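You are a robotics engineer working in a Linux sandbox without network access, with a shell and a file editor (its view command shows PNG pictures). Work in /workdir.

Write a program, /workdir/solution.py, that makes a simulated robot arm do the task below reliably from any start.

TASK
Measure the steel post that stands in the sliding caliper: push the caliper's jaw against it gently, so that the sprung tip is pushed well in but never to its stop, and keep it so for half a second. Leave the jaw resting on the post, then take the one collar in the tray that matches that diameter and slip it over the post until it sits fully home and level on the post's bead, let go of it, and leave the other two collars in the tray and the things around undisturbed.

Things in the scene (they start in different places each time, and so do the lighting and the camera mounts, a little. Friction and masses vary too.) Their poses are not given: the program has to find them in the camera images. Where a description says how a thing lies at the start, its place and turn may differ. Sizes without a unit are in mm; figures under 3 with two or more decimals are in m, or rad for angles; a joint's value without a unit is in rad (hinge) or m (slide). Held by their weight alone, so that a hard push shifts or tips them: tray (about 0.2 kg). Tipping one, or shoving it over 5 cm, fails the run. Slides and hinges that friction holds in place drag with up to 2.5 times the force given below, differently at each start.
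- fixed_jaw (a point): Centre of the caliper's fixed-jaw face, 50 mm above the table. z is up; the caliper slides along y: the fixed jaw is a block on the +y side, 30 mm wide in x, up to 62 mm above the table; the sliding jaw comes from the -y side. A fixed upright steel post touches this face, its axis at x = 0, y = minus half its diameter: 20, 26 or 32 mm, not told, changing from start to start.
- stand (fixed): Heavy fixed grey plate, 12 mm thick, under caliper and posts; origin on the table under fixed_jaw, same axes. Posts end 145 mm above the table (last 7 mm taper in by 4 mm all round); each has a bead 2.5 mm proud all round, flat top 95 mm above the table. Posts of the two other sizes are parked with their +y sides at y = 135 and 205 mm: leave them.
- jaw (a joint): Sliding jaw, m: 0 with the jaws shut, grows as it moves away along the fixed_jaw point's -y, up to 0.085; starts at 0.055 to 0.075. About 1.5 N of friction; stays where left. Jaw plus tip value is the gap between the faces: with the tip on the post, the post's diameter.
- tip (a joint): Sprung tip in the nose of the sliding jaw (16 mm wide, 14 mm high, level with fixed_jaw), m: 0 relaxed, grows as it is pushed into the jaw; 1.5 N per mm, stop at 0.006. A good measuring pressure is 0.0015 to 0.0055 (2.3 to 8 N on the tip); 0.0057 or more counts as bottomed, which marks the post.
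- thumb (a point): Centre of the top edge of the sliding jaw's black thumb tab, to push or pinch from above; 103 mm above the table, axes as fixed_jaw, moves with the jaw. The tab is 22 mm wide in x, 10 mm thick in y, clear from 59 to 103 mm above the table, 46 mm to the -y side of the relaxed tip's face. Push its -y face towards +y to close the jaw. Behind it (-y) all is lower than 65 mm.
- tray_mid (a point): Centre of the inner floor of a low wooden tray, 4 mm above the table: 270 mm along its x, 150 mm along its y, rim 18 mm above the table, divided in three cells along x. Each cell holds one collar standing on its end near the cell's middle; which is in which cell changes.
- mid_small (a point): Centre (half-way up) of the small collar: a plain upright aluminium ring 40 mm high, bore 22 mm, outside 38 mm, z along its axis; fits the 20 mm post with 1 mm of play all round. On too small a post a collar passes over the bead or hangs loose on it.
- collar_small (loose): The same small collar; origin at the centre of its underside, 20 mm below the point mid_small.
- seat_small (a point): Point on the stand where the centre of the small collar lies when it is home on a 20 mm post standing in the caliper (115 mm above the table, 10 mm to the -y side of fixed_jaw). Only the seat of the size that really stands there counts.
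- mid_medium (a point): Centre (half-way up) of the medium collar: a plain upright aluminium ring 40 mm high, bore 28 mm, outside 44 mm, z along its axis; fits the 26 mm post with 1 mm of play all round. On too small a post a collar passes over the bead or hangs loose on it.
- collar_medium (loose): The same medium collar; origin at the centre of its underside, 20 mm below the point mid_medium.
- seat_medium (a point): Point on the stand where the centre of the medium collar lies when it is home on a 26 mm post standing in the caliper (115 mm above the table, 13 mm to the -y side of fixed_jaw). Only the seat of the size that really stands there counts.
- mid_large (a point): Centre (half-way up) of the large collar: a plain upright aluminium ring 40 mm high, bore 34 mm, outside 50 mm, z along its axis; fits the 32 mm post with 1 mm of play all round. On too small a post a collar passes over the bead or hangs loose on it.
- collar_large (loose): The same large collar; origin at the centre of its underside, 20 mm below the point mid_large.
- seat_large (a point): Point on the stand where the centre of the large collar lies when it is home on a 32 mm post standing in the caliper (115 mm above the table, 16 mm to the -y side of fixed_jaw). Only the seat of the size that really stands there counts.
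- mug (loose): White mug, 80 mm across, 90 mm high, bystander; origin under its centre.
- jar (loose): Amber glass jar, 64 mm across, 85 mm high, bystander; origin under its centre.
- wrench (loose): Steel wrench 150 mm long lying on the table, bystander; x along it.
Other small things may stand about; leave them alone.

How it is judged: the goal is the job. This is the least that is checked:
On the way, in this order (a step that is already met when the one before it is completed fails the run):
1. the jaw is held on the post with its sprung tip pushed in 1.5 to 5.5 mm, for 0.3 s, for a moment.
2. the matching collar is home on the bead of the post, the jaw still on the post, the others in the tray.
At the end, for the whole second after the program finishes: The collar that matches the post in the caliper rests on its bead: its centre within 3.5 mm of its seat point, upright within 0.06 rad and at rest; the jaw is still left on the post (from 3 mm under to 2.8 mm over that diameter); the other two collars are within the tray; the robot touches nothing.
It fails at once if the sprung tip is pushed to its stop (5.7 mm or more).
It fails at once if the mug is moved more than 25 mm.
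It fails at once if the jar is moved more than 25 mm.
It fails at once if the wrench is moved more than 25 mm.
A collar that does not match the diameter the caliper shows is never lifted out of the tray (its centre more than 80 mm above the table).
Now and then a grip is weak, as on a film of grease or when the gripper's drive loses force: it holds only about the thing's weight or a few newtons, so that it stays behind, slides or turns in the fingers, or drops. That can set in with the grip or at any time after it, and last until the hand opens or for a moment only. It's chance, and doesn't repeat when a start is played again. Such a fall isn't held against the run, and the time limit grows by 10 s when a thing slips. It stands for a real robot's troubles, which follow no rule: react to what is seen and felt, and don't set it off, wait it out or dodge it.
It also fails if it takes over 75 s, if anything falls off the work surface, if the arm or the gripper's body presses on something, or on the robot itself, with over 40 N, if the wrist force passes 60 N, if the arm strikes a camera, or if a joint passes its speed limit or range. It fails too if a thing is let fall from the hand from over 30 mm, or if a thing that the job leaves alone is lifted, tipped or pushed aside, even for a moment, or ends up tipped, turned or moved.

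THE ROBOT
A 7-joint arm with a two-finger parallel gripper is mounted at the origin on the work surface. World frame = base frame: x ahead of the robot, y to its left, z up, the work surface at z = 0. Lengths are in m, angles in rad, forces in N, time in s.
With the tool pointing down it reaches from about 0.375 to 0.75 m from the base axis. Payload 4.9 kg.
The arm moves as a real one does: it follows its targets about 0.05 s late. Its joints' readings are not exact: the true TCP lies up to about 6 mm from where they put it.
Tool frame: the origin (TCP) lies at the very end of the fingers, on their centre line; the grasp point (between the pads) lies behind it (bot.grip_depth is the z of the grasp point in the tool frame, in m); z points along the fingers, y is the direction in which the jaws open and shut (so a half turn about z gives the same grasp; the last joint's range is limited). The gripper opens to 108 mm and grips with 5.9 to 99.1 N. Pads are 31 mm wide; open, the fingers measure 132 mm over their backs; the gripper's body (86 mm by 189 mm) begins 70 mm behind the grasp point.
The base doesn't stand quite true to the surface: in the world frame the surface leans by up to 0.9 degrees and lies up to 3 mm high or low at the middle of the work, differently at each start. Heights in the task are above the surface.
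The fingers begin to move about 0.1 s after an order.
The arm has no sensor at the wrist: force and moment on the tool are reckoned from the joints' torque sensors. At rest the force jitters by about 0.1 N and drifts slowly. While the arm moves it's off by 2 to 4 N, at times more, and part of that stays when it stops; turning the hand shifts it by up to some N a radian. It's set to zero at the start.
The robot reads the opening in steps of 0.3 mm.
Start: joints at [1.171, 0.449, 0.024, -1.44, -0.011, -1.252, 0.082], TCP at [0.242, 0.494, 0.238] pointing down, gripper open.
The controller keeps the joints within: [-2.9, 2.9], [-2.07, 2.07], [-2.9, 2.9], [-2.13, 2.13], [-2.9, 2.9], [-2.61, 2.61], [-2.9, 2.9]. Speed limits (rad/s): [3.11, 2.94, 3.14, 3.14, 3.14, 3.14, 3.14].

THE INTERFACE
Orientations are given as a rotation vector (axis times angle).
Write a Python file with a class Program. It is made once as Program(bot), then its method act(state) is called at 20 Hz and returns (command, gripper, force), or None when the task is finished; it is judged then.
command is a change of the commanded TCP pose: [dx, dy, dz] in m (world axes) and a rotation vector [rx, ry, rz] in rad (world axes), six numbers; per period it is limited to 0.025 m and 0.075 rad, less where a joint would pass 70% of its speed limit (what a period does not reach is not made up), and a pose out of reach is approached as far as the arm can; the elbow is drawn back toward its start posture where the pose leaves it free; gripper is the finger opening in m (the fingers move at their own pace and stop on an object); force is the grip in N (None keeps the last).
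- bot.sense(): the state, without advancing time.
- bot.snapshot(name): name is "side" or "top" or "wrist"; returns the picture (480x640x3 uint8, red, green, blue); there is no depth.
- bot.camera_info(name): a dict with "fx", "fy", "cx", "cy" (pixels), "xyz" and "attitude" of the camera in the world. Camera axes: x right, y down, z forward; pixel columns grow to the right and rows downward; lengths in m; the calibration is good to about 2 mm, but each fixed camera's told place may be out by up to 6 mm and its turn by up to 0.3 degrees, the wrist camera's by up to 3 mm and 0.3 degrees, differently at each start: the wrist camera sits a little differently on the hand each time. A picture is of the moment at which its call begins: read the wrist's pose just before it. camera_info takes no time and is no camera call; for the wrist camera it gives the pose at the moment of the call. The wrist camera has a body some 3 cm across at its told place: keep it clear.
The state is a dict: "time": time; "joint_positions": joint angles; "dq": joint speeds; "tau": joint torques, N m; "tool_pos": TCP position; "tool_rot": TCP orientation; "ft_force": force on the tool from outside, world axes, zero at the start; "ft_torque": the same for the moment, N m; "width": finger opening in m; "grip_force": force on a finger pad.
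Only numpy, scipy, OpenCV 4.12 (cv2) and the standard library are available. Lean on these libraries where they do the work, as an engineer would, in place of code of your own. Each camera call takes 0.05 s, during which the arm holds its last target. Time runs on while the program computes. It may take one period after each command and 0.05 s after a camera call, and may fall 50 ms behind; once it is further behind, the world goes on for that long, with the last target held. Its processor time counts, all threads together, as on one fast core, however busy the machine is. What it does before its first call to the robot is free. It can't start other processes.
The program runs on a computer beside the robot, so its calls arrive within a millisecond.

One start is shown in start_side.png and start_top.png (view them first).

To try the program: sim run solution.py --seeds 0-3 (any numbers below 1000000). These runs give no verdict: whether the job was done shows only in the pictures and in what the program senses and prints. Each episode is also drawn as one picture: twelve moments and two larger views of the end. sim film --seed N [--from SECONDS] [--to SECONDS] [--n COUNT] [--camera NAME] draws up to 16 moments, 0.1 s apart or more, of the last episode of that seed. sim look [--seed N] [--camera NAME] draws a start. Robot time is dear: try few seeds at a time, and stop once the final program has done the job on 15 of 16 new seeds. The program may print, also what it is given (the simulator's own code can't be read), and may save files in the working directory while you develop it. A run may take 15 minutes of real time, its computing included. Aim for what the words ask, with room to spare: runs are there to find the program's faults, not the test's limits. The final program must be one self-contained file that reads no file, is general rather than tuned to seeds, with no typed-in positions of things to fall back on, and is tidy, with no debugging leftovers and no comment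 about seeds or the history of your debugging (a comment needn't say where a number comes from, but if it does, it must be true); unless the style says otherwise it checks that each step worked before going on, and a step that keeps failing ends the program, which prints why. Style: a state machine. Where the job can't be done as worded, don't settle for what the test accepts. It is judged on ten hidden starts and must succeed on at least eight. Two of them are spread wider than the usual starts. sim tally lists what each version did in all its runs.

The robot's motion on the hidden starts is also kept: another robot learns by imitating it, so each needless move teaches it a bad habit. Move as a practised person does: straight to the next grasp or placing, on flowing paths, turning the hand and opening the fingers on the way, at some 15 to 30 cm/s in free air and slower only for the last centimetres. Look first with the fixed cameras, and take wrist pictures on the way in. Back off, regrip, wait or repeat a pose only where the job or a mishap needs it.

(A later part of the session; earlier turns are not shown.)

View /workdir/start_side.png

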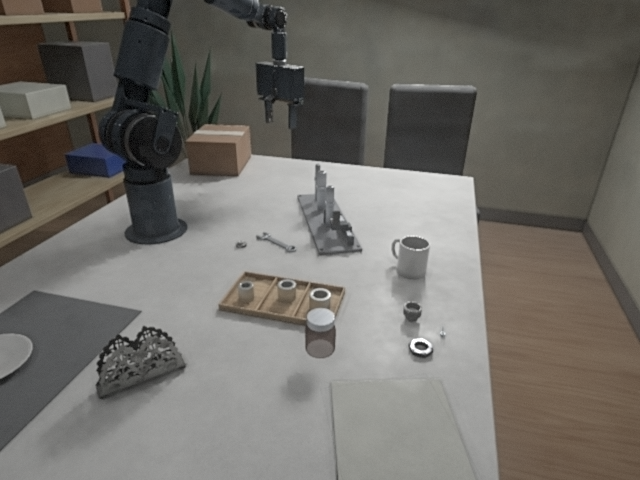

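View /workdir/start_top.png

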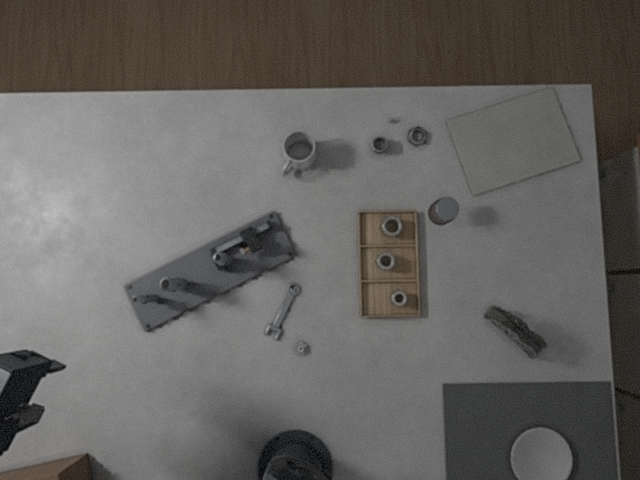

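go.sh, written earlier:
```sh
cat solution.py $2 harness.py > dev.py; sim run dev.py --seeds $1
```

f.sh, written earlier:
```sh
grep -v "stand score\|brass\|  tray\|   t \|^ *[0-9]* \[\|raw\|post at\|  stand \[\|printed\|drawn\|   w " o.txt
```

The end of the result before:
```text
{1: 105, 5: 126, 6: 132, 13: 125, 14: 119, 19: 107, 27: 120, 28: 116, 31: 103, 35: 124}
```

```bash
cd /workdir && ls; cat go.sh f.sh harness.py; wc -l solution.py; cat solution.py | sed -n 1,600p
```

```bash
cd /workdir && sed -n 600,1300p solution.py
```

```text
d
dev.py
ex1.py
ex2.py
exlib.py
f.sh
geo.py
go.sh
grab.py
grab2.py
harness.py
hook_drop.py
hook_tumble.py
o.txt
off.py
pics
solution.py
start_side.png
start_top.png
t1.py
t2.py
t3.py
t4.py
t5.py
t6.py
t7.py
top.py
v.py
v2.py
cat solution.py $2 harness.py > dev.py; sim run dev.py --seeds $1
grep -v "stand score\|brass\|  tray\|   t \|^ *[0-9]* \[\|raw\|post at\|  stand \[\|printed\|drawn\|   w " o.txt


import os, pickle, time
_Inner = Program
class _Rec:
    def __init__(s, bot): s.b=bot; s.pics=[]; s.grip_depth=bot.grip_depth; s.prog=None
    def sense(s): return s.b.sense()
    def camera_info(s,n): return s.b.camera_info(n)
    def snapshot(s,n):
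        st=s.b.sense();c=s.b.camera_info(n);im=s.b.snapshot(n);s.pics.append((getattr(s.prog,'tag',''),n,st,c,im));return im
class Program:
    def __init__(s,bot): s.r=_Rec(bot); s.p=_Inner(s.r); s.r.prog=s.p; s.log=[]; s.hook=globals().get('HOOK')
    def act(s,st):
        try:
            out=s.p.act(st)
            if s.hook and out is not None: out=s.hook(s.p,st,out)
        except Exception:
            import traceback; print(traceback.format_exc()); out=None
        s.log.append((getattr(s.p,'tag',''),dict(st),s.p.pos.copy()))
        if out is None:
            s.k=int(time.time()*10)%1000000
            P=[p for i,p in enumerate(s.r.pics) if p[0]!='close_jaw' or i%5==0]
            P=[p[:4]+(cv2.imencode('.jpg',p[4],[1,98,cv2.IMWRITE_JPEG_SAMPLING_FACTOR,cv2.IMWRITE_JPEG_SAMPLING_FACTOR_444])[1],) for p in P]
            pickle.dump((s.log,P),open('d/e%d.pkl'%s.k,'wb')); print('saved',s.k)
        return out
1182 solution.py
"""Measure the post with the caliper, then slip the matching collar over it."""
import itertools

import cv2
import numpy as np
from scipy.optimize import least_squares, minimize
from scipy.spatial.transform import Rotation

cv2.setNumThreads(1)

PERIOD = 0.05
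UP = np.array([0.0, 0.0, 1.0])

# Stand and caliper, in the stand's frame (origin on the table under the fixed jaw's face).
DIAMETERS = (0.020, 0.026, 0.032)
PLATE_SIZE, PLATE_MID_Y, PLATE_TOP = (0.130, 0.428), 0.039, 0.012
BOLTS = np.array([[x, y, 0.015] for y in (-0.159, 0.237) for x in (-0.0542, 0.0542)])
BOLT_RADIUS = 0.005
POST_TOP, BEAD_TOP = 0.145, 0.095
STEM_TOP, TIP_HEAD = 0.055, 0.008       # the tip's brass stem, and the steel head before it
TAB_BACK = 0.051                        # from the relaxed tip's face to the face that is pushed
TIP_STIFFNESS = 1500.0
TIP_AIM, TIP_GOOD = 0.0035, (0.0025, 0.0045)

# Tray and collars.
TRAY_SIZE, TRAY_FLOOR, TRAY_RIM = (0.278, 0.158), 0.004, 0.018
CELL_PITCH = 0.090
COLLAR_HEIGHT = 0.040
HOME_BELOW_TOP = POST_TOP - BEAD_TOP - COLLAR_HEIGHT
OVERSHOOT = 0.007                       # how far past its expected place the bead is felt for

# Hand.
FINGER = 0.010                          # thickness of one finger
PUSH_HEIGHT = 0.088
GRIP_BELOW_TOP = 0.023                  # finger ends below the collar's top
GRIP_FORCE, TIGHT_FORCE = 22.0, 45.0
FREE_SPEED, ACCEL, TURN_RATE = 0.26, 0.7, 1.25
REACH = (0.32, 0.77)
PICK_LEAN = 0.6                         # the hand's lean when it takes a collar that lies on its side
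BIG_TILT = 0.45                         # a collar tilted more in the hand goes on from the side


class Failure(Exception):
    """A step cannot be done."""


def about_z(yaw):
    return Rotation.from_rotvec(yaw * UP)


def hand_rot(attitude):
    """Orientation for (yaw, pitch): the camera's side faces along yaw, and the fingers swing that way by pitch."""
    return Rotation.from_euler("ZXY", [attitude[0], np.pi, attitude[1]])


def near_angle(angle, reference):
    return reference + (angle - reference + np.pi) % (2 * np.pi) - np.pi


def bearing(vector):
    return np.arctan2(vector[1], vector[0])


def level_distance(a, b):
    return np.linalg.norm((a - b)[..., :2], axis=-1)


def collar_width(diameter):
    return diameter + 0.018


def collar_radii(diameter):
    """Radii of the flat end face, which the bevels make narrower than the wall."""
    return diameter / 2 + 0.0012, 0.52 * diameter + 0.0072


def post_top_radius(diameter):
    """Radius of the flat that shows on a post's tapered, rounded end."""
    return 0.46 * diameter - 0.0048


# ---------------------------------------------------------------- pictures

class Shot:
    """One picture with its camera pose and the robot's state at that moment."""
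    LOG = np.log(np.arange(256, dtype=np.float32) + 12)

    def __init__(self, bot, name):
        self.state, info = bot.sense(), bot.camera_info(name)
        self.rgb = bot.snapshot(name)
        self.log = cv2.LUT(self.rgb, self.LOG)
        self.eye = np.asarray(info["xyz"])
        self.axes = Rotation.from_rotvec(info["attitude"]).as_matrix()
        self.focal = np.array([info["fx"], info["fy"]])
        self.middle = np.array([info["cx"], info["cy"]])

    def pixel(self, points):
        local = (points - self.eye) @ self.axes
        return local[..., :2] / local[..., 2:] * self.focal + self.middle

    def on_plane(self, pixels, point, normal=UP):
        """Where the rays through pixels meet a plane."""
        flat = (pixels - self.middle) / self.focal
        rays = flat @ self.axes[:, :2].T + self.axes[:, 2]
        return self.eye + rays * ((point - self.eye) @ normal / (rays @ normal))[..., None]

    def clear_of_hand(self, point, half_span):
        """Whether a wrist picture shows the point, given how far out the fingers reach."""
        u, v = self.pixel(point)
        aside = abs(u - self.pixel(self.state["tool_pos"])[0]) - 25
        return 20 < u < 620 and 20 < v < (315 if aside > self.focal[0] * half_span / 0.15 else 250)

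    def plan(self, image, centre, size, step, turn=Rotation.identity()):
        """Square-on view of a plane through centre, and the map from its (column, row) to points."""
        count = 2 * np.round(np.asarray(size) / step / 2).astype(int) + 1
        across = turn.as_matrix()[:, :2].T

        def point(cell):
            return centre + (np.asarray(cell) - (count - 1) / 2) * step @ across

        corners = np.float32([[0, 0], [1, 0], [1, 1], [0, 1]] * (count - 1))
        warp = cv2.getPerspectiveTransform(corners, np.float32(self.pixel(point(corners))))
        view = cv2.warpPerspective(image, warp, tuple(count.tolist()), borderMode=cv2.BORDER_REPLICATE,
                                   flags=cv2.INTER_LINEAR | cv2.WARP_INVERSE_MAP)
        return view, point


def peak(score):
    """Highest value of a score map and its (column, row), to a fraction of a cell."""
    _, best, _, (col, row) = cv2.minMaxLoc(score)
    top, left = max(row - 2, 0), max(col - 2, 0)
    patch = score[top:row + 3, left:col + 3]
    m = cv2.moments(np.maximum(patch - best + 0.2 * abs(best) + 1e-6, 0))
    return best, np.array([left + m["m10"] / m["m00"], top + m["m01"] / m["m00"]])


def edge_field(image, blur):
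    """Edges of either polarity as cosine and sine of twice their normal's angle, faint ones counting less."""
    image = cv2.GaussianBlur(image, (0, 0), blur)
    gx, gy = (cv2.Sobel(image, -1, *order, scale=1 / 8) for order in ((1, 0), (0, 1)))
    xx, yy, xy = (gx * gx).mean(2), (gy * gy).mean(2), (gx * gy).mean(2)
    strength = np.sqrt(xx + yy)
    return np.dstack([xx - yy, 2 * xy]) / (strength * (strength + 0.02) + 1e-9)[..., None]


def circle_map(shot, centre, radii, reach, step, turn=Rotation.identity()):
    """How well concentric circular edges fit at each place within reach, from -1 to 1."""
    rim = int(max(radii) / step) + 4
    view, point = shot.plan(shot.log, centre, [2 * (reach + rim * step)] * 2, step, turn)
    y, x = np.mgrid[-rim:rim + 1, -rim:rim + 1]
    band = sum(np.exp(-0.5 * (np.hypot(x, y) - r / step) ** 2) for r in radii)
    score = sum(cv2.matchTemplate(part, np.float32(wave(2 * np.arctan2(y, x)) * band / band.sum()), cv2.TM_CCORR)
                for part, wave in zip(cv2.split(edge_field(view, 1.1)), (np.cos, np.sin)))
    return score, lambda cell: point(np.asarray(cell) + rim)


def find_circle(shot, centre, radii, reach, step, turn=Rotation.identity()):
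    score, point = circle_map(shot, centre, radii, reach, step, turn)
    best, cell = peak(score)
    return best, point(cell)


def fit_collar(shot, top, diameter, turn=Rotation.identity(), hinge=None):
    """Refine the centre of a collar's top face from its edges, and its tilt about hinge if that is given.

    Returns the centre, the collar's orientation and the share of the edges that agree.
    """
    inner, outer = collar_radii(diameter)
    angle = np.linspace(0, 2 * np.pi, 64, endpoint=False)
    circle = np.column_stack([np.cos(angle), np.sin(angle), 0 * angle])
    arcs = [(circle, inner, 0.0), (circle, outer, 0.0)]
    if hinge is not None:       # the lower outline, on the side that faces the camera, tells the tilt
        eye = turn.inv().apply(shot.eye - top)[:2]
        arcs.append((circle[circle[:, :2] @ eye > 0.6 * np.linalg.norm(eye)], outer, -COLLAR_HEIGHT))
    spokes = np.vstack([arc[0] for arc in arcs])
    radius, level = np.vstack([np.tile(arc[1:], (len(arc[0]), 1)) for arc in arcs]).T
    hinge = np.zeros(3) if hinge is None else hinge
    image = cv2.GaussianBlur(shot.log, (0, 0), 0.7)
    for reach in (0.003, 0.002, 0.0015):
        offsets = np.linspace(-reach, reach, 31)
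        rays = (radius[:, None] + offsets)[..., None] * turn.apply(spokes)[:, None]
        pixels = np.float32(shot.pixel(top + np.outer(level, turn.apply(UP))[:, None] + rays))
        slope = np.linalg.norm(np.gradient(cv2.remap(image, pixels, None, cv2.INTER_CUBIC), axis=1), axis=2)
        at = cv2.blur(slope, (5, 1)).argmax(1)
        good = (at > 0) & (at < len(offsets) - 1)
        edges = pixels[np.arange(len(at)), at][good]

        def moved(p):
            return top + p[:3] * 1e-3, Rotation.from_rotvec(hinge * p[3] * 0.02) * turn

        def misfit(p):
            centre, tilt = moved(p)
            axis = tilt.apply(UP)
            mids = centre + np.outer(level[good], axis)
            error = np.linalg.norm(shot.on_plane(edges, mids, axis) - mids, axis=1) - radius[good]
            # The bore's bevel shows light or dark with the lighting, so its radius gets some play.
            return np.r_[error * 1e3 - p[4] * (radius[good] == inner), p * [0.01, 0.01, 0.01, 2.5, 3.0]]

        fit = least_squares(misfit, np.zeros(5), loss="soft_l1", f_scale=0.3, max_nfev=6)
        top, turn = moved(fit.x)
    return top, turn, np.sum(np.abs(fit.fun[:-5]) < 0.6) / len(radius)


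def collar_outline(shot, centre, axis, diameter):
    """Pixels along a collar's edges and along the streaks of light on its wall, and what to look for at each.

    The columns weigh the two edge_field values and, on the wall, how much the picture looks like wood.
    """
    inner, outer = collar_radii(diameter)
    sight = shot.eye - centre
    axis = axis * np.sign(axis @ sight)
    facing = sight - (sight @ axis) * axis
    facing /= np.linalg.norm(facing)
    angle = np.linspace(-np.pi, np.pi, 41)[:, None]
    ring, end = np.cos(angle) * facing + np.sin(angle) * np.cross(axis, facing), COLLAR_HEIGHT / 2 * axis
    wall = np.linspace(-1, 1, 11)[:, None] * end
    curves = [(end + outer * ring, 1, 0), (end + inner * ring, 0.7, 0), (outer * ring[10:31] - end, 1.5, 0)]
    curves += [(wall + outer * ring[i], 1.5, 0) for i in (10, 30)]
    curves += [(wall + outer * ring[i], 0.4, -2) for i in range(14, 27, 2)]
    lines = [shot.pixel(centre + curve[0]) for curve in curves]
    dx, dy = np.vstack([np.diff(line, axis=0) for line in lines]).T
    weight, wood = np.vstack([np.tile(curve[1:], (len(curve[0]) - 1, 1)) for curve in curves]).T
    length = np.hypot(dx, dy) + 1e-6
    values = np.column_stack([(dy * dy - dx * dx) / length, -2 * dx * dy / length, wood * length])
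    return np.vstack([(line[1:] + line[:-1]) / 2 for line in lines]), values * weight[:, None] / (weight @ length)


def find_fallen_collar(shots, place, diameter):
    """Score, centre and axis of a collar that lies or leans near a place on the table."""
    def match(field, pixels, values):
        return np.sum(cv2.remap(field, np.float32(pixels), None, cv2.INTER_LINEAR) * values, axis=(1, 2))

    rough, fine = ([np.dstack([edge_field(shot.log, blur), np.clip(warmth(shot.rgb) * 8 - 0.3, 0, 1)])
                    for shot in shots] for blur in (2.0, 1.2))
    grid = np.array(list(itertools.product(*[np.arange(-0.027, 0.028, 0.003)] * 2, (0, PLATE_TOP + 0.002))))
    guesses = []
    for lean, turn in ((30, 360), (70, 360), (90, 180)):
        for yaw in range(0, turn, 20):
            axis = Rotation.from_euler("yz", [lean, yaw], degrees=True).apply(UP)
            lowest = COLLAR_HEIGHT / 2 * axis[2] + collar_width(diameter) / 2 * np.hypot(*axis[:2])
            centre, scores = place + lowest * UP, 0
            for shot, field in zip(shots, rough):
                pixels, values = collar_outline(shot, centre, axis, diameter)
                scores += match(field, pixels + (shot.pixel(centre + grid) - shot.pixel(centre))[:, None], values)
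            guesses.append((scores.max(), centre + grid[scores.argmax()], axis))

    def refine(centre, axis):
        across = np.linalg.svd(axis[None])[2][1:]

        def pose(p):
            turned = axis + 0.08 * p[3:] @ across
            return centre + p[:3] * [0.0015, 0.0015, 0.004], turned / np.linalg.norm(turned)

        def cost(p):
            outlines = (collar_outline(shot, *pose(p), diameter) for shot in shots)
            return -np.mean([match(field, pixels[None], values) for field, (pixels, values) in zip(fine, outlines)])

        fit = minimize(cost, np.zeros(5), method="Nelder-Mead",
                       options={"initial_simplex": np.eye(6, 5, -1), "xatol": 0.1, "fatol": 0.002, "maxfev": 150})
        return -fit.fun, *pose(fit.x)

    return max((refine(*guess[1:]) for guess in sorted(guesses, key=lambda g: -g[0])[:4]), key=lambda fit: fit[0])


def changed_spots(before, after):
    """Collar-sized places on the table where two overhead pictures differ, the plainest first."""
    step = 0.003
    (old, _), (new, point) = (shot.plan(shot.log, WORK_MIDDLE + 0.025 * UP, WORK_SIZE, step)
                              for shot in (before, after))
    change = cv2.GaussianBlur(new - old, (0, 0), 0.8)
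    change = np.linalg.norm(change - cv2.GaussianBlur(change, (0, 0), 12), axis=2)
    score = cv2.GaussianBlur(np.minimum(change, 0.3), (0, 0), 4)
    spots = []
    while len(spots) < 16 and score.max() > 0.06:
        _, cell = peak(score)
        spots.append(point(cell))
        cv2.circle(score, np.round(cell).astype(int).tolist(), 15, 0.0, -1)
    return spots


def warmth(rgb):
    """How much redder than blue a picture is, whatever its brightness: wood and brass stand out."""
    rgb = np.float32(rgb)
    return (rgb[..., 0] - rgb[..., 2]) / (rgb.sum(-1) + 30)


# ---------------------------------------------------------------- the things in the scene

WORK_MIDDLE, WORK_SIZE = np.array([0.5, 0.0, 0.0]), (0.9, 1.3)
< truncated lines 347-387 >
...rned the other way round."""
        step = 0.005
        (low, point), (high, _) = (shot.plan(image, WORK_MIDDLE + height * UP, (1.25, 1.25), step, about_z(yaw))
                                   for image, height in ((low, PLATE_TOP), (high, STEM_TOP)))
        (grey, spots), (brass, dark) = cv2.split(low), cv2.split(high)
        half_x, half_y = (round(side / 2 / step) for side in PLATE_SIZE)

        def at(image, x, y):
            col, row = half_x + round(x / step), half_y + round(y / step)
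            return image[row:row + image.shape[0] - 2 * half_y, col:col + image.shape[1] - 2 * half_x]

        gx, gy = (np.minimum(np.abs(cv2.Sobel(grey, -1, *order)) / 0.35, 1) for order in ((1, 0), (0, 1)))
        sides, ends = cv2.blur(gx * (1 - gy), (1, 2 * half_y - 3)), cv2.blur(gy * (1 - gx), (2 * half_x - 3, 1))
        sides, ends = cv2.dilate(sides, np.ones((1, 3))), cv2.dilate(ends, np.ones((3, 1)))
        plate = sum(at(sides, way * PLATE_SIZE[0] / 2, 0) + 0.5 * at(ends, 0, way * PLATE_SIZE[1] / 2)
                    for way in (-1, 1)) / 2
        plate += sum(at(spots, x, y - PLATE_MID_Y) for x, y, _ in BOLTS) / 4
        plate *= at(within_reach(grey.shape, point), 0, 0)
        brass, dark = cv2.dilate(brass, np.ones((7, 3))), cv2.blur(dark, (9, 9))
        for way in (1, -1):
            caliper = at(brass, 0, -way * (0.080 + PLATE_MID_Y)) + at(dark, way * 0.015, -way * (0.105 + PLATE_MID_Y))
            score, cell = peak(plate + 0.6 * caliper)
            yield score, point(cell + (half_x, half_y)) - PLATE_TOP * UP, near_angle(yaw + np.pi * (way < 0), 0)

    @staticmethod
    def match_bolts(shot, spots, middle, yaw):
        """Best place near middle for four dark spots laid out like the bolts."""
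        turn, total = about_z(yaw), 0
        for bolt in BOLTS:
            place = middle + turn.apply(bolt - [0, PLATE_MID_Y, 0])
            view, point = shot.plan(spots, place, (0.016, 0.03), 0.001, turn)
            total = total + cv2.GaussianBlur(view, (0, 0), 2)
        score, cell = peak(total)
        return score, middle + point(cell) - place, yaw

    def world(self, local):
        return self.origin + self.turn.apply(local)

    def local(self, world):
        return self.turn.inv().apply(world - self.origin)

    def height_at(self, points):
        """Height above the table of the stand's parts, with a margin round them, under each point."""
        x, y, _ = self.local(points).T
        blocks = [(0.070, -0.180, 0.258, PLATE_TOP), (0.065, -0.160, 0.025, 0.065), (0.020, -0.095, -0.045, 0.103),
                  (0.026, -0.042, 0.010, POST_TOP), (0.026, 0.093, 0.215, POST_TOP)]
        return np.max([top * ((abs(x) < half) & (y > low) & (y < high)) for half, low, high, top in blocks], axis=0)

    def fixed(self):
        return len(self.sightings) >= 4

    def refine(self, shot):
        """Add the bolts seen in a wrist picture and fit the pose to all of them."""
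        reach = 0.008 if self.fixed() else 0.030
        for pair in ((0, 1), (2, 3)):
            if not all(shot.clear_of_hand(self.world(BOLTS[i]), FINGER) for i in pair):
                continue
            maps = [circle_map(shot, self.world(BOLTS[i]), [BOLT_RADIUS], reach, 0.0007) for i in pair]
            _, cell = peak(sum(cv2.dilate(score, np.ones((5, 5))) for score, _ in maps))
            for i, (_, point) in zip(pair, maps):
                score, place = find_circle(shot, point(cell), [BOLT_RADIUS], 0.004, 0.0006)
                if score > 0.3:
                    self.sightings.append((shot, i, shot.pixel(place)))
        if not self.fixed():
            return

        def pose(p):
            return self.origin + p[:3], about_z(self.yaw + p[3]) * Rotation.from_rotvec([p[4], 0, 0])

        def misfit(p):
            origin, turn = pose(p)
            bolts = origin + turn.apply(BOLTS)
            return np.concatenate([s.pixel(bolts[i]) - seen for s, i, seen in self.sightings] + [[p[4] / 0.01]])

        p = least_squares(misfit, np.zeros(5), loss="soft_l1", x_scale=0.01, max_nfev=15).x
        self.origin, self.turn = pose(p)
        self.yaw += p[3]

    def read_caliper(self, shot):
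        """Gap between the caliper's faces and the length of brass stem that shows, or None."""
        step = 0.00025
        view, point = shot.plan(shot.rgb, self.world([0, -0.064, STEM_TOP]), (0.03, 0.1), step, self.turn)
        view = cv2.GaussianBlur(np.float32(view), (0, 0), 1.5)
        warm = warmth(view)
        best, (col, row) = peak(cv2.blur(warm, (28, 28)))
        if best - np.median(warm) < 0.06:
            return None
        col, row = round(col), round(row)
        strip = view[:, max(col - 10, 0):col + 11].mean(1)
        tint = np.median(strip[:, 0] / (strip[:, 2] + 1))
        brass = strip[:, 0] - tint * strip[:, 2]
        ends = []
        for way in (-1, 1):
            run = brass[row::way]
            rough = np.argmax(run < 0.4 * run[0])
            if rough < 4:
                return None
            half = 0.5 * run[max(rough - 12, 0):rough].max()
            i = np.flatnonzero(run[:rough + 1] >= half)[-1]
            if i + 1 >= len(run):
                return None
            ends.append(row + way * (i + np.clip((run[i] - half) / (run[i] - run[i + 1] + 1e-9), 0, 1)))
        return -self.local(point([col, ends[1]]))[1] - TIP_HEAD, (ends[1] - ends[0]) * step

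    def drift(self, shot):
        """How far along the caliper the stand shows from its fitted place: play in the arm's joints does that."""
        score, place = find_circle(shot, self.world(BOLTS[self.far_side]), [BOLT_RADIUS], 0.006, 0.0005)
        return self.local(place)[1] - BOLTS[0, 1] if score > 0.4 else 0.0

    def sight_post(self, shot, diameter, reach=0.005):
        """How well a picture shows the top of a post of this size in the caliper, and at which pixel."""
        guess = self.world([0, -diameter / 2, POST_TOP])
        score, place = find_circle(shot, guess, [post_top_radius(diameter)], reach, 0.0004)
        return score, shot, shot.pixel(place)

    def post_top(self, sightings, diameter):
        """Centre of the post's top from its sightings."""
        guess = self.world([0, -diameter / 2, POST_TOP])

        def misfit(p):
            return np.concatenate([shot.pixel(guess + p) - pixel for score, shot, pixel in sightings
                                   if score > 0.4] + [p / [0.01, 0.01, 0.0015]])

        return guess + least_squares(misfit, np.zeros(3), loss="soft_l1", x_scale=0.001).x


class Tray:
    """The tray's pose and the top centre of each collar, from overhead."""

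    def __init__(self, shot):
        warm = cv2.GaussianBlur(warmth(shot.rgb), (0, 0), 0.7)
        table = np.median(shot.plan(warm, WORK_MIDDLE, WORK_SIZE, 0.01)[0])
        wood = np.clip((warm - table - 0.03) / 0.06, 0, 1)
        score, self.middle, self.yaw = max((self.match_wood(shot, wood, yaw)
                                            for yaw in np.radians(np.arange(-90, 90, 3))), key=lambda m: m[0])
        print("  tray score", score)  # DBG
        if score < 0.35:
            raise Failure("the tray is not in the overhead picture")
        cells = [self.middle + about_z(self.yaw).apply([k * CELL_PITCH, 0, TRAY_FLOOR + COLLAR_HEIGHT])
                 for k in (-1, 0, 1)]
        found = [{d: self.match_collar(shot, warm, cell, d) for d in DIAMETERS} for cell in cells]
        order = max(itertools.permutations(DIAMETERS), key=lambda o: sum(f[d][0] for f, d in zip(found, o)))
        print("  tray", np.round([[f[d][0] for d in DIAMETERS] for f in found], 2).tolist(), order)  # DBG
        self.collars = {d: f[d][1] for f, d in zip(found, order)}

    @staticmethod
    def match_wood(shot, wood, yaw):
        """Best place for a wooden rectangle of the tray's size, turned by yaw, with no wood round it."""
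        step = 0.005
        view, point = shot.plan(wood, WORK_MIDDLE + TRAY_RIM * UP, (1.1, 1.1), step, about_z(yaw))
        size = 2 * np.round(np.array(TRAY_SIZE) / step / 2).astype(int) - 1
        inner, outer = (cv2.boxFilter(view, -1, box.tolist(), normalize=False) for box in (size, size + 12))
        contrast = inner / size.prod() - (outer - inner) / ((size + 12).prod() - size.prod())
        score, cell = peak(contrast * within_reach(view.shape, point))
        return score, point(cell) - TRAY_RIM * UP, yaw

    def height_at(self, points, without):
        """Height above the table of the tray and of its collars but one under each point."""
        x, y, _ = np.abs(about_z(-self.yaw).apply(points - self.middle)).T
        inside = (x < TRAY_SIZE[0] / 2 + 0.004) & (y < TRAY_SIZE[1] / 2 + 0.004)
        wall = (x > TRAY_SIZE[0] / 2 - 0.008) | (y > TRAY_SIZE[1] / 2 - 0.008) | (abs(x - CELL_PITCH / 2) < 0.005)
        heights = [(TRAY_FLOOR + COLLAR_HEIGHT) * (level_distance(points, top) < collar_width(d) / 2 + 0.008)
                   for d, top in self.collars.items() if d != without]
        return np.max(heights + [inside * np.where(wall, TRAY_RIM, TRAY_FLOOR)], axis=0)

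    def match_collar(self, shot, warm, cell, diameter):
        """Best place in a cell for a grey ring of this size on wood."""
        step, rim = 0.001, 29
        view, point = shot.plan(warm, cell, (0.11, 0.14), step, about_z(self.yaw))
        distance = np.hypot(*np.mgrid[-rim:rim + 1, -rim:rim + 1]) * step
        inner, outer = collar_radii(diameter)
        ring = cv2.GaussianBlur(np.float32((distance < inner) | (distance > outer)), (0, 0), 2.5)
        score, at = peak(cv2.matchTemplate(view, ring, cv2.TM_CCOEFF_NORMED))
        return score, point(at + rim)


# ---------------------------------------------------------------- motion

class Path:
    """A timed move from rest to rest through rounded corners; it can be re-aimed on the way.

    Each leg is (end point, speed, radius of the corner at that end). The hand turns from one
    attitude to the other during turn_span, a share of the move's time.
    """

    def __init__(self, start, legs, attitudes, turn_span):
        corners = np.array([start] + [leg[0] for leg in legs])
        sides = np.diff(corners, axis=0)
        spans = np.linalg.norm(sides, axis=1) + 1e-9
        radii = np.array([0.0] + [leg[2] for leg in legs])
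        room = np.minimum(0.98 * spans / (radii[:-1] + radii[1:] + 1e-12), 1)
        radii[1:-1] *= np.minimum(room[:-1], room[1:])
        points, speeds, u = [start], [0.0], np.linspace(0, 1, 61)[1:, None]
        for i, (end, speed, _) in enumerate(legs):
            enter = end - radii[i + 1] * sides[i] / spans[i]
            points += list(points[-1] + u * (enter - points[-1]))
            if radii[i + 1] > 0:
                leave = end + radii[i + 1] * sides[i + 1] / spans[i + 1]
                points += list((1 - u) ** 2 * enter + 2 * u * (1 - u) * end + u ** 2 * leave)
            speeds += [speed] * (len(points) - len(speeds))
        self.points = np.array(points)
        chords = np.diff(self.points, axis=0)
        lengths = np.linalg.norm(chords, axis=1) + 1e-12
        bend = np.linalg.norm(np.diff(chords / lengths[:, None], axis=0), axis=1) / np.maximum(lengths[1:], lengths[:-1])
        square = np.minimum(np.square(speeds), np.r_[0, ACCEL / (bend + 1e-9), 0])
        gain = 2 * ACCEL * np.r_[0, np.cumsum(lengths)]
        square = np.minimum.accumulate(square - gain) + gain
        square = np.minimum.accumulate((square + gain)[::-1])[::-1] - gain
        speed = np.sqrt(np.maximum(square, 1e-12))
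        self.times = np.r_[0, np.cumsum(2 * lengths / (speed[1:] + speed[:-1]))]
        self.attitude, self.swing, self.turn_span = attitudes[0], attitudes[1] - attitudes[0], turn_span
        turn_time = 1.5 * np.linalg.norm(self.swing) / TURN_RATE / (turn_span[1] - turn_span[0])
        self.times *= max(1.0, turn_time / self.times[-1])
        self.clock, self.end = 0.0, self.points[-1]
        self.shift, self.wanted_shift = np.zeros(3), np.zeros(3)
        self.twist, self.wanted_twist = np.zeros(2), np.zeros(2)

    def aim(self, end, attitude=None):
        self.wanted_shift = end - self.end
        if attitude is not None:
            self.wanted_twist = attitude - self.attitude - self.swing

    def done(self):
        return self.clock >= self.times[-1] and np.linalg.norm(self.wanted_shift - self.shift) < 3e-4

    def advance(self, dt):
        self.clock += dt
        change = (self.wanted_shift - self.shift) * min(1.0, dt / 0.15)
        self.shift = self.shift + change * min(1.0, 0.08 * dt / (np.linalg.norm(change) + 1e-12))
        self.twist = self.twist + (self.wanted_twist - self.twist) * min(1.0, dt / 0.2)
        u = np.interp(self.clock / self.times[-1], self.turn_span, (0, 1))
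        return (np.array([np.interp(self.clock, self.times, axis) for axis in self.points.T]) + self.shift,
                self.attitude + self.swing * u * u * (3 - 2 * u) + self.twist)


class Arm:
    """Turns wanted poses into commands, keeping count of the controller's target."""

    def __init__(self, state):
        self.trail = np.tile(state["tool_pos"], (4, 1))
        self.rot = Rotation.from_rotvec(state["tool_rot"])
        self.periods_astray = 0

    def command(self, state, pos, rot):
        # An arm that stays further from its recent targets than lag explains has dropped part of a command.
        misses = state["tool_pos"] - np.linspace(self.trail[:-1], self.trail[1:], 12).reshape(-1, 3)
        miss = min(misses, key=np.linalg.norm)
        astray = np.linalg.norm(miss) > 0.004 + 0.1 * np.linalg.norm(self.trail[-1] - self.trail[0])
        self.periods_astray = (self.periods_astray + 1) * astray
        if self.periods_astray > 4:
            print("  RESYNC", np.round(miss * 1e3, 1))  # DBG
            self.trail, self.periods_astray = self.trail + miss, 0
        move, turn = pos - self.trail[-1], (rot * self.rot.inv()).as_rotvec()
        move, turn = (v * min(1.0, most / (np.linalg.norm(v) + 1e-12)) for v, most in ((move, 0.024), (turn, 0.072)))
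        self.trail = np.vstack([self.trail[1:], self.trail[-1] + move])
        self.rot = Rotation.from_rotvec(turn) * self.rot
        return np.r_[move, turn]


def hand_points(opening):
    """Points, in the tool frame, on the parts of the hand that may touch things under it."""
    half = opening / 2
    parts = [((-0.015, 0, 0.015), (half, half + FINGER), (0, -0.03, -0.06)),                    # fingers
             ((-0.025, 0, 0.025), np.linspace(0, half + 0.045, 6), (-0.065,)),                  # their slides
             (np.linspace(-0.043, 0.043, 6), np.linspace(0, 0.095, 7), (-0.081, -0.11)),        # body
             ((0.08, 0.097), (0, 0.015), (-0.175,))]                                            # camera
    points = np.array([point for part in parts for point in itertools.product(*part)])
    return np.vstack([points, points * [1, -1, 1]])


# ---------------------------------------------------------------- the job
```

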